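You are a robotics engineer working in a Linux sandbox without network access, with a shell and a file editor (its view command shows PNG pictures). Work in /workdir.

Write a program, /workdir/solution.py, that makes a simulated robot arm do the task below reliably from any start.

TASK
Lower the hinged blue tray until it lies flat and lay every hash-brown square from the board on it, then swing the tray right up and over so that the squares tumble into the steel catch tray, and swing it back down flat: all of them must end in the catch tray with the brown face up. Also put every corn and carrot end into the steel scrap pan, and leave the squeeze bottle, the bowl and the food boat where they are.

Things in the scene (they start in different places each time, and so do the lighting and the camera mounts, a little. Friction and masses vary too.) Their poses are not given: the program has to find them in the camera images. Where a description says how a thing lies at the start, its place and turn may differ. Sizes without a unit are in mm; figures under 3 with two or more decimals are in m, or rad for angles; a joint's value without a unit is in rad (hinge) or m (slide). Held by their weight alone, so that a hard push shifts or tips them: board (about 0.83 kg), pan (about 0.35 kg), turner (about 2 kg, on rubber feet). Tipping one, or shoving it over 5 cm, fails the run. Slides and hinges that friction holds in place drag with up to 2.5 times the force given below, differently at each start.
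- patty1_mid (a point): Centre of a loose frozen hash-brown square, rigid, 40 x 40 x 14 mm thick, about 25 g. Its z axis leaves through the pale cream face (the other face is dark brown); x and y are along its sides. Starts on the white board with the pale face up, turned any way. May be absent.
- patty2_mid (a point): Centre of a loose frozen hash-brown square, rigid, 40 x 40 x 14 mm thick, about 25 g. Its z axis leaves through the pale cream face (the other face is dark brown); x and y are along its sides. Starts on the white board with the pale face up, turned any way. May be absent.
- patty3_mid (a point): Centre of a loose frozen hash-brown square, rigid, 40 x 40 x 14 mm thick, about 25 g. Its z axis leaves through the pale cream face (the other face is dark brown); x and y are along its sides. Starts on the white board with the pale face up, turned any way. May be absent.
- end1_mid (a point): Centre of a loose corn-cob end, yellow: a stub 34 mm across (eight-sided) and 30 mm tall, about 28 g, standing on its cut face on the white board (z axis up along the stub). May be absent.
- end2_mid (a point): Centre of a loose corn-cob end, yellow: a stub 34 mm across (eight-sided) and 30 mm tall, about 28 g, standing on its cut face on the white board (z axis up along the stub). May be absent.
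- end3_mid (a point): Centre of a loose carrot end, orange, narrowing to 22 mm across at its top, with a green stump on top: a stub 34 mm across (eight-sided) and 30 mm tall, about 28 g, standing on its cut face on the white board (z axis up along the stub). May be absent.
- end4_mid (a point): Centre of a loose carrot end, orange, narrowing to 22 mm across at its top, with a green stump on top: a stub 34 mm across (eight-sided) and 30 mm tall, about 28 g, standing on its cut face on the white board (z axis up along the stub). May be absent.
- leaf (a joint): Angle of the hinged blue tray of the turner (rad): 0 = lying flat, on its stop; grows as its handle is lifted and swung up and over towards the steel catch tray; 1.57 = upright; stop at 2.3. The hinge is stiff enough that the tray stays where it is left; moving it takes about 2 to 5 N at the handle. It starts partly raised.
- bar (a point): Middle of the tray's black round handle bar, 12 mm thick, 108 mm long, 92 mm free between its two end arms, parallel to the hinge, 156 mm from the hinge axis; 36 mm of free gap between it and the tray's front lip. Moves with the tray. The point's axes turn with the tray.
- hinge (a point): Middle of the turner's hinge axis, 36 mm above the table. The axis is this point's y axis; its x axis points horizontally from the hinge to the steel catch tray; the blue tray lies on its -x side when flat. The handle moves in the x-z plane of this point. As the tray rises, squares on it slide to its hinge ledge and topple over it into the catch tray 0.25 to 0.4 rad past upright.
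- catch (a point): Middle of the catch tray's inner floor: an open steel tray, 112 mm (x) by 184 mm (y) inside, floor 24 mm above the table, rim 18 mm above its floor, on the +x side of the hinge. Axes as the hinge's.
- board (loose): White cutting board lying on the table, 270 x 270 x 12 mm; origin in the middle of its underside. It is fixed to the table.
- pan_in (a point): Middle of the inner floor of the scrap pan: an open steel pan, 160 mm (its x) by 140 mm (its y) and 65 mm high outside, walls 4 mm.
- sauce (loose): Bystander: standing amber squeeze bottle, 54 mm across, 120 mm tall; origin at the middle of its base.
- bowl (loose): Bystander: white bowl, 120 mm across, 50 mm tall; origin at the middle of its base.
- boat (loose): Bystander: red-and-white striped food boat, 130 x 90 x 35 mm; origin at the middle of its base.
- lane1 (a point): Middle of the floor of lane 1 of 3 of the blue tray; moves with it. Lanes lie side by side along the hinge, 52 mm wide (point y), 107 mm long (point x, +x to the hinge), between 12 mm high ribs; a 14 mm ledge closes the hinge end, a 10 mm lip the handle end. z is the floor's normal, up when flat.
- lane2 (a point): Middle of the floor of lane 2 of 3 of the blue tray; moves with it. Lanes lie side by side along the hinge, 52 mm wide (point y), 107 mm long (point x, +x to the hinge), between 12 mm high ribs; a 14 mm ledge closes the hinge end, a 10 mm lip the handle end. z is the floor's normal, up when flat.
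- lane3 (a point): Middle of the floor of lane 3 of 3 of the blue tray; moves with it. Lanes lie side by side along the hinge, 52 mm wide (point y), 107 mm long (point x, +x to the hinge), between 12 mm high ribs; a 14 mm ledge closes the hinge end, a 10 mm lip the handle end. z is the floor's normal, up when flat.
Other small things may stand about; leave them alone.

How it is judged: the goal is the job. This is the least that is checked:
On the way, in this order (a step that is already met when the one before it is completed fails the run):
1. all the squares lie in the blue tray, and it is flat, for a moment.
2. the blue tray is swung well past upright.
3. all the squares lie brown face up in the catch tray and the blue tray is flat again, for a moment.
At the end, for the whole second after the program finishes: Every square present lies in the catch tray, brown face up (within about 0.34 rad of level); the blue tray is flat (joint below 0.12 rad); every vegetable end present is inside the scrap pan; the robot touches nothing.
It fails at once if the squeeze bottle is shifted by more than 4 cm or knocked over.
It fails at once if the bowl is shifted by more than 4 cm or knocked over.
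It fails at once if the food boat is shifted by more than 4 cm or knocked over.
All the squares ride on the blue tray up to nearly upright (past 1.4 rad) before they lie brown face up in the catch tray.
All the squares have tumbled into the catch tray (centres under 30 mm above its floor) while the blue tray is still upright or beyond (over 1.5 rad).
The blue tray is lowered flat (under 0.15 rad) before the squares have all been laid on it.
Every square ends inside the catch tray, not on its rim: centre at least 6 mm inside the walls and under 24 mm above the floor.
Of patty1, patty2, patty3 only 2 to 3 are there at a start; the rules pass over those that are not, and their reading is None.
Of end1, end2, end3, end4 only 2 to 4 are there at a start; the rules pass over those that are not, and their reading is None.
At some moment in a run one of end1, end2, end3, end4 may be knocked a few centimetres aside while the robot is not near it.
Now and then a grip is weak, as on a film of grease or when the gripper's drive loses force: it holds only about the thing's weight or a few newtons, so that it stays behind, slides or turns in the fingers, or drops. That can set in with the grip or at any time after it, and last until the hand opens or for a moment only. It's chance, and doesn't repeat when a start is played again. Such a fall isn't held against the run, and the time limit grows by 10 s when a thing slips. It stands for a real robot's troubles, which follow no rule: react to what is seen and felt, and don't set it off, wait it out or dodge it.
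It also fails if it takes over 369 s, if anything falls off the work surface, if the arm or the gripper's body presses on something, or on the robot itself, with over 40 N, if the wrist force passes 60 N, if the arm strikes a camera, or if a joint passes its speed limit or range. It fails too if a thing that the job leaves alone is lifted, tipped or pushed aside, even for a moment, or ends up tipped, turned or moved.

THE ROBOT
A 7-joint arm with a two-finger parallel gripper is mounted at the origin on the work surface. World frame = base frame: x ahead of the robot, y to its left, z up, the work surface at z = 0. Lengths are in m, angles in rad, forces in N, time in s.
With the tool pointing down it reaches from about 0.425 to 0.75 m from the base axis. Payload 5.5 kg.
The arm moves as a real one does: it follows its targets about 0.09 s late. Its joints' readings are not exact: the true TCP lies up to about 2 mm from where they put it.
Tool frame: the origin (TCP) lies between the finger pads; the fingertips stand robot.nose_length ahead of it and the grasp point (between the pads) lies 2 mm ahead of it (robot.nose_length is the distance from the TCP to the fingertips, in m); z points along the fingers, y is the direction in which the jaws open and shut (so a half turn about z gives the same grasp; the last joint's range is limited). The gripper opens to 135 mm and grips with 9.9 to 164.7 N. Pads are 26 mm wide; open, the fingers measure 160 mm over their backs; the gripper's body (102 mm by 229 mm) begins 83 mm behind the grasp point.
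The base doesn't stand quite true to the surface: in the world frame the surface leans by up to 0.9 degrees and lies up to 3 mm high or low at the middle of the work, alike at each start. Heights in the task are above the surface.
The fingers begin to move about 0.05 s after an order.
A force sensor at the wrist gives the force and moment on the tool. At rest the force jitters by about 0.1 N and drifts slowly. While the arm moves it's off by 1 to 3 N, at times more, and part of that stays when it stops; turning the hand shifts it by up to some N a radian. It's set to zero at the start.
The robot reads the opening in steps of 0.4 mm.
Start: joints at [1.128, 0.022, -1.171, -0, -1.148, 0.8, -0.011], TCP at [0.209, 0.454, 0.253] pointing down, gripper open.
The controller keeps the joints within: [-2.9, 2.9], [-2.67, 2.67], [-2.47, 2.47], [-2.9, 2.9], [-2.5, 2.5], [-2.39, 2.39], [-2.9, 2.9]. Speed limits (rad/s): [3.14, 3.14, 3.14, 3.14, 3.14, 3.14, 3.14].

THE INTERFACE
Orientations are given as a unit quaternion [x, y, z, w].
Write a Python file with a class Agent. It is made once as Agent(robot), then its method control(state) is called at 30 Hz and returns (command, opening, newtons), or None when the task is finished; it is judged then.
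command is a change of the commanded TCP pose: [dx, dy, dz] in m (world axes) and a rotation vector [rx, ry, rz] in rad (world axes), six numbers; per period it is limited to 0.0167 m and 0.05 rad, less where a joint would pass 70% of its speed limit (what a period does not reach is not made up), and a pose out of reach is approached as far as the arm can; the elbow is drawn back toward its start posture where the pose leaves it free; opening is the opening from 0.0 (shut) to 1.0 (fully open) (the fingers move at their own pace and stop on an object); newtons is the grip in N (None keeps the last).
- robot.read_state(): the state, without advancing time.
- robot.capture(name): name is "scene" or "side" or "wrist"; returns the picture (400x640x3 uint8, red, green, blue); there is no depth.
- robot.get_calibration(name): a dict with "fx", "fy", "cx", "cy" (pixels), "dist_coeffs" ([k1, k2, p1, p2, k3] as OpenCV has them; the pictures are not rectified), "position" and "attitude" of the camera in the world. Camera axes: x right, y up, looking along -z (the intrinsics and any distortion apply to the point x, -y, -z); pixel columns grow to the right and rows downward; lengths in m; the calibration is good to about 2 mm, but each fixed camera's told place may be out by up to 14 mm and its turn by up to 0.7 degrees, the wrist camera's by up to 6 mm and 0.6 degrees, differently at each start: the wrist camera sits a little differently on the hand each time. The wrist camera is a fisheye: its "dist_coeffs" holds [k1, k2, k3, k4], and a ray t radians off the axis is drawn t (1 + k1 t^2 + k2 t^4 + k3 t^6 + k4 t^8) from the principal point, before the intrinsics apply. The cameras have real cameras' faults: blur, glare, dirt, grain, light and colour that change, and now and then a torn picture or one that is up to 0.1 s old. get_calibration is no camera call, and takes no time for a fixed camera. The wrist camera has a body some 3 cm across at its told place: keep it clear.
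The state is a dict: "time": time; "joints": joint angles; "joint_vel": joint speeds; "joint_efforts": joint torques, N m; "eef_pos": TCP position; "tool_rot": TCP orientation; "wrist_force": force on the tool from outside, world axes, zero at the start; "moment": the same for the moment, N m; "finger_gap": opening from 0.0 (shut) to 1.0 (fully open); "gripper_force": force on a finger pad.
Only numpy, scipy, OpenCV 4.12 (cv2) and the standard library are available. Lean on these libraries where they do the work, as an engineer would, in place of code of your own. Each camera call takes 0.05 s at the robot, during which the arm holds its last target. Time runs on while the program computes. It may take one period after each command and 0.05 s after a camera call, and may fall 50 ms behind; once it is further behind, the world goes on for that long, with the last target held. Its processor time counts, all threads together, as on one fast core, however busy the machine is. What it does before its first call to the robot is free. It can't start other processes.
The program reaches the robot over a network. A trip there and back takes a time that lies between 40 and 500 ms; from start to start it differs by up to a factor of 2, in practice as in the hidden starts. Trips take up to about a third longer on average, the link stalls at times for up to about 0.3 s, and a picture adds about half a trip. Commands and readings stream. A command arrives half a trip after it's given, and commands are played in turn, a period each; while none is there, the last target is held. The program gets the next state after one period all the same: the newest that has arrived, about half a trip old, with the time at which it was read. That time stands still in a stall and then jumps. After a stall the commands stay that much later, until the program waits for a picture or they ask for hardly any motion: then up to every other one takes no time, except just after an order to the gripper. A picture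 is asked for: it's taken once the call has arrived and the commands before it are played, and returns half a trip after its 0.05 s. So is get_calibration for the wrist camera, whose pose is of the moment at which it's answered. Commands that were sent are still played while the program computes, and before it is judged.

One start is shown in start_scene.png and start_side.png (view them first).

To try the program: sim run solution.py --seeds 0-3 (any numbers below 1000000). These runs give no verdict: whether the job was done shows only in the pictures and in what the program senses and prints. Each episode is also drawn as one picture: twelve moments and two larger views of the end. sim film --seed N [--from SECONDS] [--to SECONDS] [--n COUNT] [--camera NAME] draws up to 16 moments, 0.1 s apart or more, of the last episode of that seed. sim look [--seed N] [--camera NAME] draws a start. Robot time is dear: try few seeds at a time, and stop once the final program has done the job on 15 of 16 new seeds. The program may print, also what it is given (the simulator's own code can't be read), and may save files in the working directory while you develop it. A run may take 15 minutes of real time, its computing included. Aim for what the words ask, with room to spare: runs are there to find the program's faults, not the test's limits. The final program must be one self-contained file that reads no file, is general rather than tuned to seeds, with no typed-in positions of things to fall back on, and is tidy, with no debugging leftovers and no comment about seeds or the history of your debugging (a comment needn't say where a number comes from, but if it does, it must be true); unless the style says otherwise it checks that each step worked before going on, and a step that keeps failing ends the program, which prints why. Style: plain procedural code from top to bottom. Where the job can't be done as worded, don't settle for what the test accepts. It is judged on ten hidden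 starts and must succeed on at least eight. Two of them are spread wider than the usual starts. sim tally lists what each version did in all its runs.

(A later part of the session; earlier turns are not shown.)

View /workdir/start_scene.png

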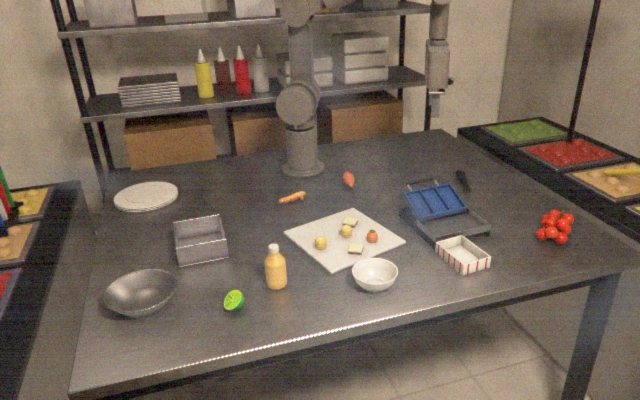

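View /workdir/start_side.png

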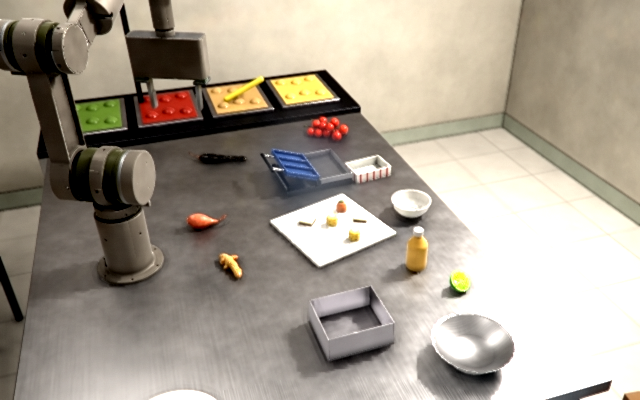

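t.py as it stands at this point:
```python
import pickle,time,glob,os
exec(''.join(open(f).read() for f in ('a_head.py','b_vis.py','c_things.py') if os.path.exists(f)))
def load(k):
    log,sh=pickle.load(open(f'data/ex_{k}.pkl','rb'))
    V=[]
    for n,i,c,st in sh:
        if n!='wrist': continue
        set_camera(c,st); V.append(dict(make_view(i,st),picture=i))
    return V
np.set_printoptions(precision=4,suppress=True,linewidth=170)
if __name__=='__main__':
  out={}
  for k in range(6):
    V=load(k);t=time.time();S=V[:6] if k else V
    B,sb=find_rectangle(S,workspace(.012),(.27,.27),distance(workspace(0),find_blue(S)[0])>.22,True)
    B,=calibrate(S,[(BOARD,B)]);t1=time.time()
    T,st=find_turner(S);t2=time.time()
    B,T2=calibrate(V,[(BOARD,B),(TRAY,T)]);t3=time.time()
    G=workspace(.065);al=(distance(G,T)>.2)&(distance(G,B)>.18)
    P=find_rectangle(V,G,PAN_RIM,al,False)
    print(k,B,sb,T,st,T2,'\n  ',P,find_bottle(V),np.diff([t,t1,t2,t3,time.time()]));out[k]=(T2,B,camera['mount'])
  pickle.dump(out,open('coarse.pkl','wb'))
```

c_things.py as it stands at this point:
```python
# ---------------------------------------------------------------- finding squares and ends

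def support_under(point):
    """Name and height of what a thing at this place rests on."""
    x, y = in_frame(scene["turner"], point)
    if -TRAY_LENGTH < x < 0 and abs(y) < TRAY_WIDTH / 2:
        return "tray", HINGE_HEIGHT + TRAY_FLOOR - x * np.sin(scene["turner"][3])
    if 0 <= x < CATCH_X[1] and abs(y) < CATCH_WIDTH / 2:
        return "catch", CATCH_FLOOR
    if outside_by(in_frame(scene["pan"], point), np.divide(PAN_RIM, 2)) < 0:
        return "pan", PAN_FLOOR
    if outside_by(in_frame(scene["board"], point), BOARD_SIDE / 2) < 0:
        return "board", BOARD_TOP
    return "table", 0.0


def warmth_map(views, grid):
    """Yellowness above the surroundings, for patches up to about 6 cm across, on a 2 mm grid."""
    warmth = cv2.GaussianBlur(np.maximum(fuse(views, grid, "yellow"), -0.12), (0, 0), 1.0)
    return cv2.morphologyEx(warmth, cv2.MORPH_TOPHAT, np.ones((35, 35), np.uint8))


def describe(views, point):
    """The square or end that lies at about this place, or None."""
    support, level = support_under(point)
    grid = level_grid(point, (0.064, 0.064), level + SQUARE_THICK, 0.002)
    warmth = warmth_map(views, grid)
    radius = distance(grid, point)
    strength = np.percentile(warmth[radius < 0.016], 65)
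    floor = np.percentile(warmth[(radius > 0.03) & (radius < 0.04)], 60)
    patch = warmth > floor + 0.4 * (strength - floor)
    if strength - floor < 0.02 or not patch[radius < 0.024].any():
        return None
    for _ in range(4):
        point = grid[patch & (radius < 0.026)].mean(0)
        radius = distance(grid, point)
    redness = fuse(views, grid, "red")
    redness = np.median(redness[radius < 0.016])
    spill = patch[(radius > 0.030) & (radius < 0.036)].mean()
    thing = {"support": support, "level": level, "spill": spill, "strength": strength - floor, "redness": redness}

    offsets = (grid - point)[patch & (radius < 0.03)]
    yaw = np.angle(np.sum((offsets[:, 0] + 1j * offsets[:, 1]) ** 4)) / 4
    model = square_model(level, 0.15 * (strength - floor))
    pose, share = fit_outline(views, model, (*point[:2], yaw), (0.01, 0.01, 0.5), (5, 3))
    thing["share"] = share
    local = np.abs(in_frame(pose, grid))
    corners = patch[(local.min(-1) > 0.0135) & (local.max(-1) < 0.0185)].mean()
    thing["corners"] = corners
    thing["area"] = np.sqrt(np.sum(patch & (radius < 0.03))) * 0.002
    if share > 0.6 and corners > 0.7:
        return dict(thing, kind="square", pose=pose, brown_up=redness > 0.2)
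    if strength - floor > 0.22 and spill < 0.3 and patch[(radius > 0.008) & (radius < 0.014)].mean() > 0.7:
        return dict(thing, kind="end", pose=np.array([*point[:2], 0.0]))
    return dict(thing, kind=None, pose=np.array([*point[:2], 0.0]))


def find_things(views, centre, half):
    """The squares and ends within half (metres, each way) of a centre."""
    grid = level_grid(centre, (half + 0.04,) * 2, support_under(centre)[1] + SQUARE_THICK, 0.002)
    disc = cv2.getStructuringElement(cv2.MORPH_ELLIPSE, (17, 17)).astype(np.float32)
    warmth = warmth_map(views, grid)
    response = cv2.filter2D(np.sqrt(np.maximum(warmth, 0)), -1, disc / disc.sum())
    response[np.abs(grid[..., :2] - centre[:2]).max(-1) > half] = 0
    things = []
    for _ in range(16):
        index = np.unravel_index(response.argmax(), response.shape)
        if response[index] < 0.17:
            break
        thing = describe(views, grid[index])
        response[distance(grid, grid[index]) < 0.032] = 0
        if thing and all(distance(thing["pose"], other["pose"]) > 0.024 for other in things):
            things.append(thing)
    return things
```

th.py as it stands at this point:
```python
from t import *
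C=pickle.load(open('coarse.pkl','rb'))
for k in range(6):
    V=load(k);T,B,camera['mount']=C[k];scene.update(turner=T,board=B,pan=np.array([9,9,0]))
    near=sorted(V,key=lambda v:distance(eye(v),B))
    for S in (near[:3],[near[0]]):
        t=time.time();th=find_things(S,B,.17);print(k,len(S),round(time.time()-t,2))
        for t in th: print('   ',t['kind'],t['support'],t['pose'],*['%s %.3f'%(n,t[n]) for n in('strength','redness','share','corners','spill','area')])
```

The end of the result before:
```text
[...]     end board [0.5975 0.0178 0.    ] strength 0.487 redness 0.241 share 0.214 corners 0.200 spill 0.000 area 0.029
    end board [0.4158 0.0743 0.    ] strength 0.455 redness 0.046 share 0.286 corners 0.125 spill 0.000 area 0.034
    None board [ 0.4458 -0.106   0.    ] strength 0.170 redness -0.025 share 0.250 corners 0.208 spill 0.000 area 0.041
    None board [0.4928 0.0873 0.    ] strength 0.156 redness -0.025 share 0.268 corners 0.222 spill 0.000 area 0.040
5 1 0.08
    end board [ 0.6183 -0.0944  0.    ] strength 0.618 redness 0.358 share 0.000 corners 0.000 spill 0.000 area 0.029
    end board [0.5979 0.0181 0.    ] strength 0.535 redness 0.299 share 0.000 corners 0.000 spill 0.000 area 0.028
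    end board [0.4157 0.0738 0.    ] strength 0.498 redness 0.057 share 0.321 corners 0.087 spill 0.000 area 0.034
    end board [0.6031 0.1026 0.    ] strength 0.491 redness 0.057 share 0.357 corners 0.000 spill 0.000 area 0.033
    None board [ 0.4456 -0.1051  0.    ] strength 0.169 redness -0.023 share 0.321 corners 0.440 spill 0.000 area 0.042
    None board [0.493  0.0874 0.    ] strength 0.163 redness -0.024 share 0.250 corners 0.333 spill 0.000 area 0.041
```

```bash
cd /workdir; python3 - <<'E'
s=open('c_things.py').read()
s=s.replace("np.angle(np.sum(","np.angle(-np.sum(")
s=s.replace("if strength - floor > 0.22 and spill < 0.3 and patch[(radius > 0.008) & (radius < 0.014)].mean() > 0.7:","if strength - floor + max(redness, 0) > 0.2 and spill < 0.3 and 0.024 < thing['area'] < 0.04:")
open('c_things.py','w').write(s)
E
cat > th.py <<'E'
from t import *
C=pickle.load(open('coarse.pkl','rb'))
for k in range(6):
    V=load(k);T,B,camera['mount']=C[k];scene.update(turner=T,board=B,pan=np.array([9,9,0]))
    near=sorted(V,key=lambda v:distance(eye(v),B))
    ref=[t for t in find_things(near[:3],B,.17) if t['kind']]
    print(k,[t['kind'] for t in ref])
    for v in V:
        th=find_things([v],B,.17)
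        for r in ref:
            if distance(eye(v),r['pose'])>.17 or sample(CLEAR,project(v,r['pose'][None]*[1,1,0]+[[[.02,.02,.02],[-.02,.02,.02],[.02,-.02,.02],[-.02,-.02,.02]]])).min()<1: continue
            t=min(th,key=lambda t:distance(t['pose'],r['pose']));d=t['pose']-r['pose']
            if t['kind']!=r['kind'] or distance(d,[0,0])>.0015 or (r['kind']=='square' and (t['share']<.85 or abs(wrap(d[2],np.pi/2))>.03)):
              print('   ',r['kind'],t['kind'],d[:2]*1e3,round(wrap(d[2],np.pi/2),3),*['%s %.3f'%(n,t[n]) for n in('strength','redness','share','corners','spill','area')])
        for t in th:
            if t['kind'] and min(distance(t['pose'],r['pose']) for r in ref)>.015: print('    FALSE',round(distance(eye(v),t['pose']),2),t['kind'],t['support'],t['pose'],*['%s %.3f'%(n,t[n]) for n in('strength','redness','share','corners','spill','area')])
E
python3 th.py
```

```text
0 ['end', 'end', 'end', 'end', 'square', 'square', 'square']
    end end [-0.8491  1.6588] 0.0 strength 0.469 redness 0.363 share 0.321 corners 0.200 spill 0.000 area 0.030
    FALSE 0.12 square board [ 0.6538 -0.0779  0.1183] strength 0.033 redness 0.007 share 0.786 corners 1.000 spill 0.280 area 0.045
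1 ['end', 'end', 'square', 'square', 'square']
    square square [ 0.4378 -1.5153] 0.008 strength 0.164 redness -0.022 share 1.000 corners 0.962 spill 0.000 area 0.041
    FALSE 0.47 square table [ 0.7303 -0.1977 -0.1428] strength 0.077 redness 0.060 share 0.714 corners 0.714 spill 0.294 area 0.046
    square square [1.1762 3.5832] -0.006 strength 0.128 redness -0.021 share 0.857 corners 0.893 spill 0.035 area 0.041
    square square [0.6267 1.6282] 0.001 strength 0.137 redness -0.023 share 1.000 corners 1.000 spill 0.029 area 0.041
    square square [0.4088 0.5753] -0.04 strength 0.127 redness -0.022 share 0.821 corners 1.000 spill 0.058 area 0.042
    square square [0.6972 2.0005] -0.0 strength 0.136 redness -0.023 share 1.000 corners 1.000 spill 0.000 area 0.040
    FALSE 0.2 square board [ 0.5123  0.1209 -0.227 ] strength 0.121 redness -0.024 share 0.933 corners 0.739 spill 0.042 area 0.037
    end end [-0.976  -1.9313] 0.0 strength 0.472 redness 0.066 share 0.400 corners 0.190 spill 0.000 area 0.031
2 ['end', 'end', 'end', 'square', 'square']
    FALSE 0.8 square board [ 0.6138 -0.2845 -0.7538] strength 0.080 redness 0.020 share 0.821 corners 0.815 spill 0.316 area 0.044
    FALSE 0.47 square table [ 0.7086 -0.2062 -0.4813] strength 0.068 redness 0.073 share 0.607 corners 0.808 spill 0.238 area 0.045
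    FALSE 0.45 square board [ 0.707  -0.1811 -0.4476] strength 0.070 redness 0.069 share 0.643 corners 0.750 spill 0.334 area 0.047
    square square [-0.1588 -1.503 ] 0.004 strength 0.170 redness -0.019 share 0.929 corners 1.000 spill 0.000 area 0.042
    square square [-0.648  -2.4299] 0.004 strength 0.163 redness -0.011 share 0.786 corners 0.880 spill 0.000 area 0.042
    FALSE 0.34 square board [ 0.4402 -0.272  -0.0947] strength 0.049 redness -0.021 share 0.679 corners 1.000 spill 0.494 area 0.050
    FALSE 0.25 square board [ 0.4406 -0.272  -0.0911] strength 0.032 redness -0.016 share 0.607 corners 1.000 spill 0.495 area 0.049
3 ['end', 'end', 'end', 'end', 'square', 'square', 'square']
    FALSE 0.47 square table [ 0.6772 -0.2192  0.4506] strength 0.064 redness 0.028 share 0.607 corners 0.760 spill 0.276 area 0.045
    square square [1.5637 1.1023] -0.002 strength 0.143 redness 0.008 share 0.786 corners 0.917 spill 0.000 area 0.039
    square square [ 0.5461 -1.4462] 0.007 strength 0.157 redness 0.011 share 1.000 corners 1.000 spill 0.000 area 0.042
    square square [-2.3839  0.7628] 0.043 strength 0.132 redness 0.006 share 0.609 corners 0.840 spill 0.000 area 0.040
    square None [0.2936 1.0816] -0.233 strength 0.138 redness 0.007 share 0.571 corners 0.808 spill 0.000 area 0.039
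    FALSE 0.18 square board [ 0.4324 -0.0073  0.2594] strength 0.037 redness 0.005 share 0.607 corners 1.000 spill 0.403 area 0.049
4 ['end', 'end', 'end', 'end', 'square', 'square', 'square']
    FALSE 0.33 square board [ 0.6561  0.0502 -0.2325] strength 0.056 redness -0.001 share 0.650 corners 0.962 spill 0.365 area 0.048
    square square [0.3023 0.3109] 0.033 strength 0.132 redness 0.031 share 0.929 corners 1.000 spill 0.000 area 0.044
    FALSE 0.49 square table [ 0.7122 -0.2157  0.6117] strength 0.034 redness 0.050 share 0.607 corners 1.000 spill 0.362 area 0.048
    square square [0.6113 1.8839] 0.004 strength 0.139 redness 0.033 share 1.000 corners 1.000 spill 0.000 area 0.042
    square square [-0.0236  2.5695] -0.002 strength 0.133 redness 0.034 share 0.964 corners 0.923 spill 0.000 area 0.041
    FALSE 0.2 end board [0.4648 0.0989 0.    ] strength 0.171 redness 0.031 share 0.000 corners 0.217 spill 0.000 area 0.032
5 ['end', 'end', 'end', 'end', 'square', 'square']
    end end [ 0.095  -2.1832] 0.0 strength 0.545 redness 0.065 share 0.429 corners 0.040 spill 0.000 area 0.033
    end end [ 0.5622 -2.3912] 0.0 strength 0.549 redness 0.059 share 0.357 corners 0.080 spill 0.000 area 0.034
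    square square [ 0.0613 -0.1907] 0.012 strength 0.147 redness -0.025 share 0.821 corners 1.000 spill 0.010 area 0.042
    FALSE 0.17 square board [ 0.4346 -0.1385  0.099 ] strength 0.023 redness -0.025 share 0.643 corners 0.750 spill 0.332 area 0.044
```

```bash
cd /workdir; python3 - <<'E'
import pickle,numpy as np
L=[l for k in range(6) for l in pickle.load(open(f'data/ex_{k}.pkl','rb'))[0]]
q=np.array([l['joints'] for l in L]);p=np.array([l['eef_pos'] for l in L])
a=np.c_[q[:,1],q[:,1]-q[:,2],q[:,1]-q[:,2]-q[:,4]]
w=np.hypot(p[:,0],p[:,1])*1j+p[:,2]
A=np.c_[np.exp(1j*a),np.ones(len(a))];c=np.linalg.lstsq(A,w,rcond=None)[0];print(c.round(3),abs(A@c-w).max(),abs(c))
E
python3 - <<'E'
s=open('/workdir/c_things.py').read()
i=s.index('def describe');j=s.index('def find_things')
s=s[:i]+'''def describe(views, point):
    """The square or end that lies at about this place, or None."""
    support, level = support_under(point)
    border = on_table((*point[:2], 0), square_rim(0.05, level + SQUARE_THICK)[:, 0])
    views = [view for view in views if sample(CLEAR, project(view, border)).min() > 0.99]
    if not views:
        return None
    grid = level_grid(point, (0.064, 0.064), level + SQUARE_THICK, 0.002)
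    warmth = warmth_map(views, grid)
    radius = distance(grid, point)
    ground = np.percentile(warmth[(radius > 0.03) & (radius < 0.04)], 50)
    strength = np.percentile(warmth[radius < 0.016], 65) - ground
    if strength < 0.025:
        return None
    patch = warmth > ground + 0.4 * strength
    for _ in range(4):
        point = grid[patch & (radius < 0.026)].mean(0)
        radius = distance(grid, point)
    redness = np.median(fuse(views, grid, "red")[radius < 0.016])
    spill = patch[(radius > 0.030) & (radius < 0.036)].mean()
    offsets = (grid - point)[patch & (radius < 0.03)]
    size = 0.002 * np.sqrt(len(offsets))
    thing = {"support": support, "level": level, "spill": spill}

    # The fourth angular moment of a square patch points along its diagonals.
    yaw = np.angle(-np.sum((offsets[:, 0] + 1j * offsets[:, 1]) ** 4)) / 4
    pose, share = fit_outline(views, square_model(level, 0.15 * strength), (*point[:2], yaw), (0.01, 0.01, 0.5), (5, 3))
    local = np.abs(in_frame(pose, grid))
    corners = patch[(local.min(-1) > 0.0135) & (local.max(-1) < 0.0185)].mean()
    #DBG thing.update(strength=strength, redness=redness, share=share, corners=corners, area=size); REJ.append(dict(thing, pose=pose))
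    if share > 0.55 and corners > 0.65 and spill < (0.45 if strength > 0.12 else 0.12):
        return dict(thing, kind="square", pose=pose, brown_up=redness > 0.12)
    if strength + max(redness, 0) > 0.22 and redness > -0.05 and spill < 0.3 and 0.024 < size < 0.04:
        return dict(thing, kind="end", pose=np.array([*point[:2], 0.0]))
    return None


'''+s[j:]
open('/workdir/c_things.py','w').write(s)
E
cat > d_motion.py <<'E'
# ---------------------------------------------------------------- moving

def command(pos, yaw):
    """One period's command towards a position and a yaw of the downward tool."""
    change = np.r_[TABLE_ROT @ (pos - arm["pos"]), TABLE_ROT[:, 2] * (yaw - arm["yaw"])]
    arm["pos"], arm["yaw"] = np.array(pos, float), yaw
    return change, arm["opening"] / FULL_OPENING, arm["grip"]


def hold(seconds):
    for _ in range(round(seconds / PERIOD)):
        yield command(arm["pos"], arm["yaw"])


def gap():
    return arm["state"]["finger_gap"] * FULL_OPENING


def force():
    return arm["state"]["wrist_force"] @ TABLE_ROT


def pose_error():
    """What is left to the commanded pose: shift and rotation vector."""
    pos, rot = tool_pose(arm["state"])
    wanted = turn_z(arm["yaw"]) @ np.diag([1.0, -1.0, -1.0])
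    return arm["pos"] - pos, Rotation.from_matrix(wanted @ rot.T).as_rotvec()


def settle():
    """Wait until the readings show the arm at rest at its target; False if it stops elsewhere."""
    started, still = arm["state"]["time"], 0
    while still < 3:
        yield from hold(PERIOD)
        shift, turn = pose_error()
        arrived = np.linalg.norm(shift) < 0.002 and np.linalg.norm(turn) < 0.01
        waited = arm["state"]["time"] - started
        resting = np.abs(arm["state"]["joint_vel"]).max() < 0.015 or waited > 3
        still = still + 1 if resting and (arrived or waited > 1.5) else 0
    return arrived


def make_up():
    """Settle in free space and make up whatever the controller has clipped from the commands."""
    for _ in range(3):
        if (yield from settle()):
            return
        shift, turn = pose_error()
        periods = 6 + int(np.linalg.norm(shift) / 0.004 + np.linalg.norm(turn) / 0.02)
        for _ in range(periods):
            yield np.r_[TABLE_ROT @ shift, TABLE_ROT @ turn] / periods, arm["opening"] / FULL_OPENING, arm["grip"]
    raise GiveUp(f"the arm does not reach {np.round(arm['pos'], 3)}")


def eased(seconds):
    """Fractions of the way for each period of a smooth move."""
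    u = np.linspace(0, 1, max(round(seconds / PERIOD), 6) + 1)[1:]
    return u * u * (3 - 2 * u)


def move(pos, yaw=None, speed=0.25, stop=None):
    """Straight move at a mean speed; False if stop() cut it short."""
    start, start_yaw = arm["pos"], arm["yaw"]
    way, turn = np.asarray(pos) - start, 0.0 if yaw is None else yaw - start_yaw
    length = np.linalg.norm(way)
    for part in eased(max(length / speed, abs(turn) / 0.9, 2.6 * np.sqrt(length))):
        if stop and stop():
            return False
        yield command(start + part * way, start_yaw + part * turn)
    return True


def move_to_height(height, speed=0.25, stop=None):
    return (yield from move((*arm["pos"][:2], height), speed=speed, stop=stop))


def path_distance(start, stop, point):
    return distance(np.linspace(start[:2], stop[:2], 40), point).min()


def travel(pos, yaw, stop=None):
    """Go to a pose by a route that keeps the fingers above everything on the way."""
    height = PAN_TOP + NOSE + 0.02
    if path_distance(arm["pos"], pos, scene["bottle"]) < 0.15:
        height = BOTTLE_TOP + NOSE + 0.025
    bar = on_tray(scene["turner"], BAR)
    if min(path_distance(arm["pos"], pos, point) for point in (bar, scene["turner"])) < 0.2:
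        height = max(height, bar[2] + NOSE + 0.035)
    if arm["pos"][2] < height - 0.002 and not (yield from move_to_height(height, stop=stop)):
        return False
    if not (yield from move((*pos[:2], max(height, pos[2])), yaw, stop=stop)):
        return False
    return pos[2] >= height or (yield from move(pos, stop=stop))


def middle_yaw(pos):
    """Tool yaw at which the last joint is in the middle of its range."""
    return np.arctan2(pos[1], pos[0]) - np.pi


def usable_yaws(pos, yaw, period):
    """All yaws yaw + k * period that the last joint allows at this place, nearest first."""
    yaws = middle_yaw(pos) + wrap(yaw - middle_yaw(pos), period) + period * np.arange(-24, 25)
    return sorted(yaws[np.abs(yaws - middle_yaw(pos)) < 2.5], key=lambda other: abs(other - arm["yaw"]))


def open_to(width):
    arm["opening"] = width
    started = arm["state"]["time"]
    while abs(gap() - width) > 0.003 and arm["state"]["time"] - started < 3:
        yield from hold(PERIOD)


def close_hand(newtons):
    """Close until the fingers stop; returns the width held."""
    arm["opening"], arm["grip"] = 0.0, newtons
    before, started = gap(), arm["state"]["time"]
    width, since = before, started
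    while arm["state"]["time"] - started < 3:
        yield from hold(PERIOD)
        if abs(gap() - width) > 0.0006:
            width, since = gap(), arm["state"]["time"]
        elif width < before - 0.002 and arm["state"]["time"] - since > 0.25:
            break
    return gap()


def descend(pos):
    """Come straight down, slowly at the end; False if something is in the way."""
    before = force()[2]

    def blocked():
        return force()[2] - before > 8

    clear = arm["pos"][2] < pos[2] + 0.04 or (yield from move((*pos[:2], pos[2] + 0.035), stop=blocked))
    clear = clear and (yield from move(pos, speed=0.03, stop=blocked))
    started = arm["state"]["time"]
    while clear and pose_error()[0][2] < -0.0015 and arm["state"]["time"] - started < 1.5:
        yield from hold(PERIOD)
        clear = not blocked()
    if not clear:
        yield from move_to_height(tool_pose(arm["state"])[0][2] + 0.002)
    yield from settle()
    return clear


def look():
    """A wrist picture, taken at rest with the hand open."""
    yield from open_to(FULL_OPENING)
    yield from make_up()
    yield from hold(0.1)
    state = arm["state"]
    return make_view(arm["robot"].capture("wrist"), state)


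def look_down_on(target, height, twist):
    """Picture with the camera above a target, the last joint twisted by about so much."""
    yaw = middle_yaw(target) + twist
    pos = np.array([*target[:2], height]) - turn_z(yaw)[:, 0] * camera["told"][0][0] * 0.8
    reach = np.linalg.norm(pos[:2])
    pos[:2] *= np.clip(reach, 0.42, 0.70) / reach
    arm["opening"] = FULL_OPENING
    yield from travel(pos, yaw)
    return (yield from look())


def look_twice(target, height):
    """Two pictures from different places and sides, so that glare and dirt fall differently."""
    twist = np.clip(arm["yaw"] - middle_yaw(target), -1.6, 1.6)
    across = turn_z(middle_yaw(target) + twist)[:2, 1] * 0.04
    first = yield from look_down_on(target[:2] + across, height, twist)
    second = yield from look_down_on(target[:2] - across, height, twist - np.copysign(0.6, twist))
    return [first, second]


E
cat > e_task.py <<'E'
# ---------------------------------------------------------------- the survey

def survey():
    """Sweep the workspace, find the fixtures and calibrate the wrist camera on them."""
    state = arm["robot"].read_state()
    set_camera(arm["robot"].get_calibration("wrist"), state)
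    pos, rot = tool_pose(state)
    yaw = middle_yaw(pos) + wrap(np.arctan2(rot[1, 0], rot[0, 0]) - middle_yaw(pos))
    arm.update(pos=pos, yaw=yaw, opening=FULL_OPENING, grip=20.0)
    tilt = pose_error()[1]
    for _ in range(6):
        yield np.r_[np.zeros(3), TABLE_ROT @ tilt / 6], 1.0, arm["grip"]

    views = []
    for bearing, reach, twist in SWEEP:
        pos = (reach * np.cos(bearing), reach * np.sin(bearing), SWEEP_HEIGHT)
        yield from move(pos, middle_yaw(pos) + twist)
        views.append((yield from look()))

    grid = workspace(BOARD_TOP)
    board, score = find_rectangle(views, grid, (BOARD_SIDE,) * 2, distance(grid, find_blue(views)[0]) > 0.22, True)
    if score < 0.6:
        raise GiveUp("the board is not to be seen")
    board, = calibrate(views, [(BOARD, board)])
    turner, share = find_turner(views)
    if share < 0.5:
        raise GiveUp("the blue tray is not to be seen")
    grid = workspace(PAN_TOP)
    pan, score = find_rectangle(views, grid, PAN_RIM, (distance(grid, turner) > 0.2) & (distance(grid, board) > 0.18), False)
    if score < 0.3:
        raise GiveUp("the scrap pan is not to be seen")
    scene.update(board=board, turner=turner, pan=pan, bottle=find_bottle(views), sweep=list(views))

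    tray_middle = on_tray(turner, (-TRAY_LENGTH / 2, 0, 0))
    tray_height = max(0.17, on_tray(turner, BAR)[2] + 0.06)
    for target, height, twist in ((board, 0.14, -1.5), (board, 0.17, 0.0), (board, 0.14, 1.5),
                                  (tray_middle, tray_height, 1.5), (tray_middle, tray_height, -1.0)):
        views.append((yield from look_down_on(target, height, twist)))
    scene["board"], scene["turner"] = calibrate(views, [(BOARD, board), (TRAY, turner)])
    return loose(find_things(views[-5:-2], scene["board"], BOARD_SIDE / 2 + 0.05))


E
cat > dev_touch.py <<'E'
SWEEP = ((0.75, 0.55, 1.2), (0.35, 0.62, 0.3), (-0.15, 0.64, 0.0), (-0.7, 0.60, -0.2), (-0.55, 0.50, -1.4))
SWEEP_HEIGHT=0.25
def loose(x): return x
import pickle,os
np.set_printoptions(precision=4,suppress=True,linewidth=170)
def touch(p,z0,name):
    arm['opening']=0.0
    yield from travel((*p[:2],z0+.03),middle_yaw(p)+1.3)
    yield from open_to(0.0)
    yield from move_to_height(z0+NOSE+.005); yield from hold(.8)
    f0=force()[2];out=[]
    for i in range(18):
        yield from move_to_height(arm['pos'][2]-.0007);yield from hold(.55)
        out.append((round((arm['pos'][2]-NOSE-z0)*1e3,1),round((tool_pose(arm['state'])[0][2]-NOSE-z0)*1e3,1),round(force()[2]-f0,1)))
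        if out[-1][2]>8:break
    print(name,np.array(p[:2]),np.array(out[-4:]).tolist())
    yield from move_to_height(z0+.05)
def job():
    th=yield from survey()
    print(arm['state']['time'],{k:v for k,v in scene.items() if k!='sweep'},camera['mount'][0]-camera['told'][0],[(t['kind'],t['pose']) for t in th])
    T=scene['turner'];B=scene['board']
    yield from touch(on_table(T,(.07,0,0)),.024,'catch')
    c=[on_table(B,(x,y,0)) for x in np.linspace(-.11,.11,7) for y in np.linspace(-.11,.11,7)]
    c=[p for p in c if min(distance(p,t['pose']) for t in th)>.06 and distance(p,scene['bottle'])>.17 and distance(p,T)>.27]
    yield from touch(min(c,key=lambda p:p[0]),.012,'board')
    yield from touch(max(c,key=lambda p:p[0]),.012,'board')
    yield from touch(scene['pan'],.004,'pan')
class Agent:
    def __init__(s,robot): arm['robot']=robot; s.g=job()
    def control(s,st):
        arm['state']=st; return next(s.g,None)
E
cat a_head.py b_vis.py c_things.py d_motion.py e_task.py dev_touch.py > dev.py; sim run dev.py --seeds 1-2
```

```text
[ 0.313-0.001j  0.426+0.003j  0.133+0.j    -0.122+0.002j] 0.0038352754493822957 [0.31345756 0.42615921 0.13317896 0.12220203]
seed 1: ran (66.28 s, 0.38 s of it while the program computed)
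  peaks (forces smoothed over 0.04 s; joint_speed as a share of its limit): {'wrist_N': 13.14, 'joint_speed': 0.49}
  printed:
    26.1333 {'board': array([ 0.5263, -0.0357,  1.3173]), 'turner': array([0.459 , 0.3088, 0.007 , 0.2991]), 'pan': array([ 0.452 , -0.414 ,  1.5708]), 'bottle': array([ 0.76, -0.31,  0.  ])} [0.0039 0.0026 0.0006] [('end', array([0.5874, 0.0496, 0.    ])), ('end', array([ 0.6066, -0.033 ,  0.    ])), ('end', array([ 0.4696, -0.0909,  0.    ])), ('end', array([ 0.4274, -0.0247,  0.    ])), ('square', array([ 0.6016, -0.1265,  0.0752])), ('square', array([ 0.532 , -0.0644,  0.4229])), ('square', array([ 0.47  ,  0.0846, -0.052 ]))]
    catch [0.529  0.3093] [[2.2, 2.3, -0.1], [1.5, 2.3, 0.3], [0.8, 1.7, 3.8], [0.1, 1.7, 12.3]]
    board [ 0.3922 -0.1146] [[2.9, 3.5, 0.0], [2.2, 2.8, -0.0], [1.5, 2.2, 0.1], [0.8, 1.9, 8.2]]
    board [0.6604 0.0432] [[1.5, 2.1, -0.1], [0.8, 2.0, -0.1], [0.1, 1.0, 7.6], [-0.6, 1.0, 12.5]]
    pan [ 0.452 -0.414] [[2.9, 3.7, 0.4], [2.2, 3.3, 0.2], [1.5, 2.0, 2.3], [0.8, 2.0, 9.6]]
seed 2: ran (67.88 s, 0.5 s of it while the program computed)
  peaks (forces smoothed over 0.04 s; joint_speed as a share of its limit): {'wrist_N': 17.79, 'joint_speed': 0.49}
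  printed:
    26.925 {'board': array([ 0.5664, -0.0824,  0.277 ]), 'turner': array([ 0.5536,  0.3706, -0.0863,  0.3473]), 'pan': array([ 0.392 , -0.41  ,  2.9845]), 'bottle': array([ 0.708, -0.298,  0.   ])} [ 0.0048 -0.0018  0.0001] [('end', array([ 0.6073, -0.1602,  0.    ])), ('end', array([ 0.6526, -0.1075,  0.    ])), ('end', array([ 0.4742, -0.1205,  0.    ])), ('end', array([ 0.5431, -0.0912,  0.    ])), ('square', array([ 0.4611, -0.0131, -0.2596])), ('square', array([ 0.5078, -0.196 ,  0.2381])), ('square', array([0.5889, 0.002 , 0.412 ]))]
    catch [0.6233 0.3645] [[1.5, 2.5, -0.2], [0.8, 1.6, -0.2], [0.1, 1.4, 4.0], [-0.6, 1.3, 17.6]]
    board [ 0.6017 -0.0724] [[2.2, 3.0, -0.1], [1.5, 2.2, -0.4], [0.8, 1.4, -0.4], [0.1, 1.2, 11.9]]
    board [ 0.6622 -0.0171] [[1.5, 1.8, -0.0], [0.8, 1.1, 0.6], [0.1, 1.1, 2.6], [-0.6, 1.0, 13.3]]
    pan [ 0.392 -0.41 ] [[2.9, 3.6, 0.1], [2.2, 2.4, 0.0], [1.5, 2.2, 3.0], [0.8, 2.2, 16.0]]
seed 1 drawn, picture: /workdir/pics/film_8_1.png
seed 2 drawn, picture: /workdir/pics/film_8_2.png
2 run
```

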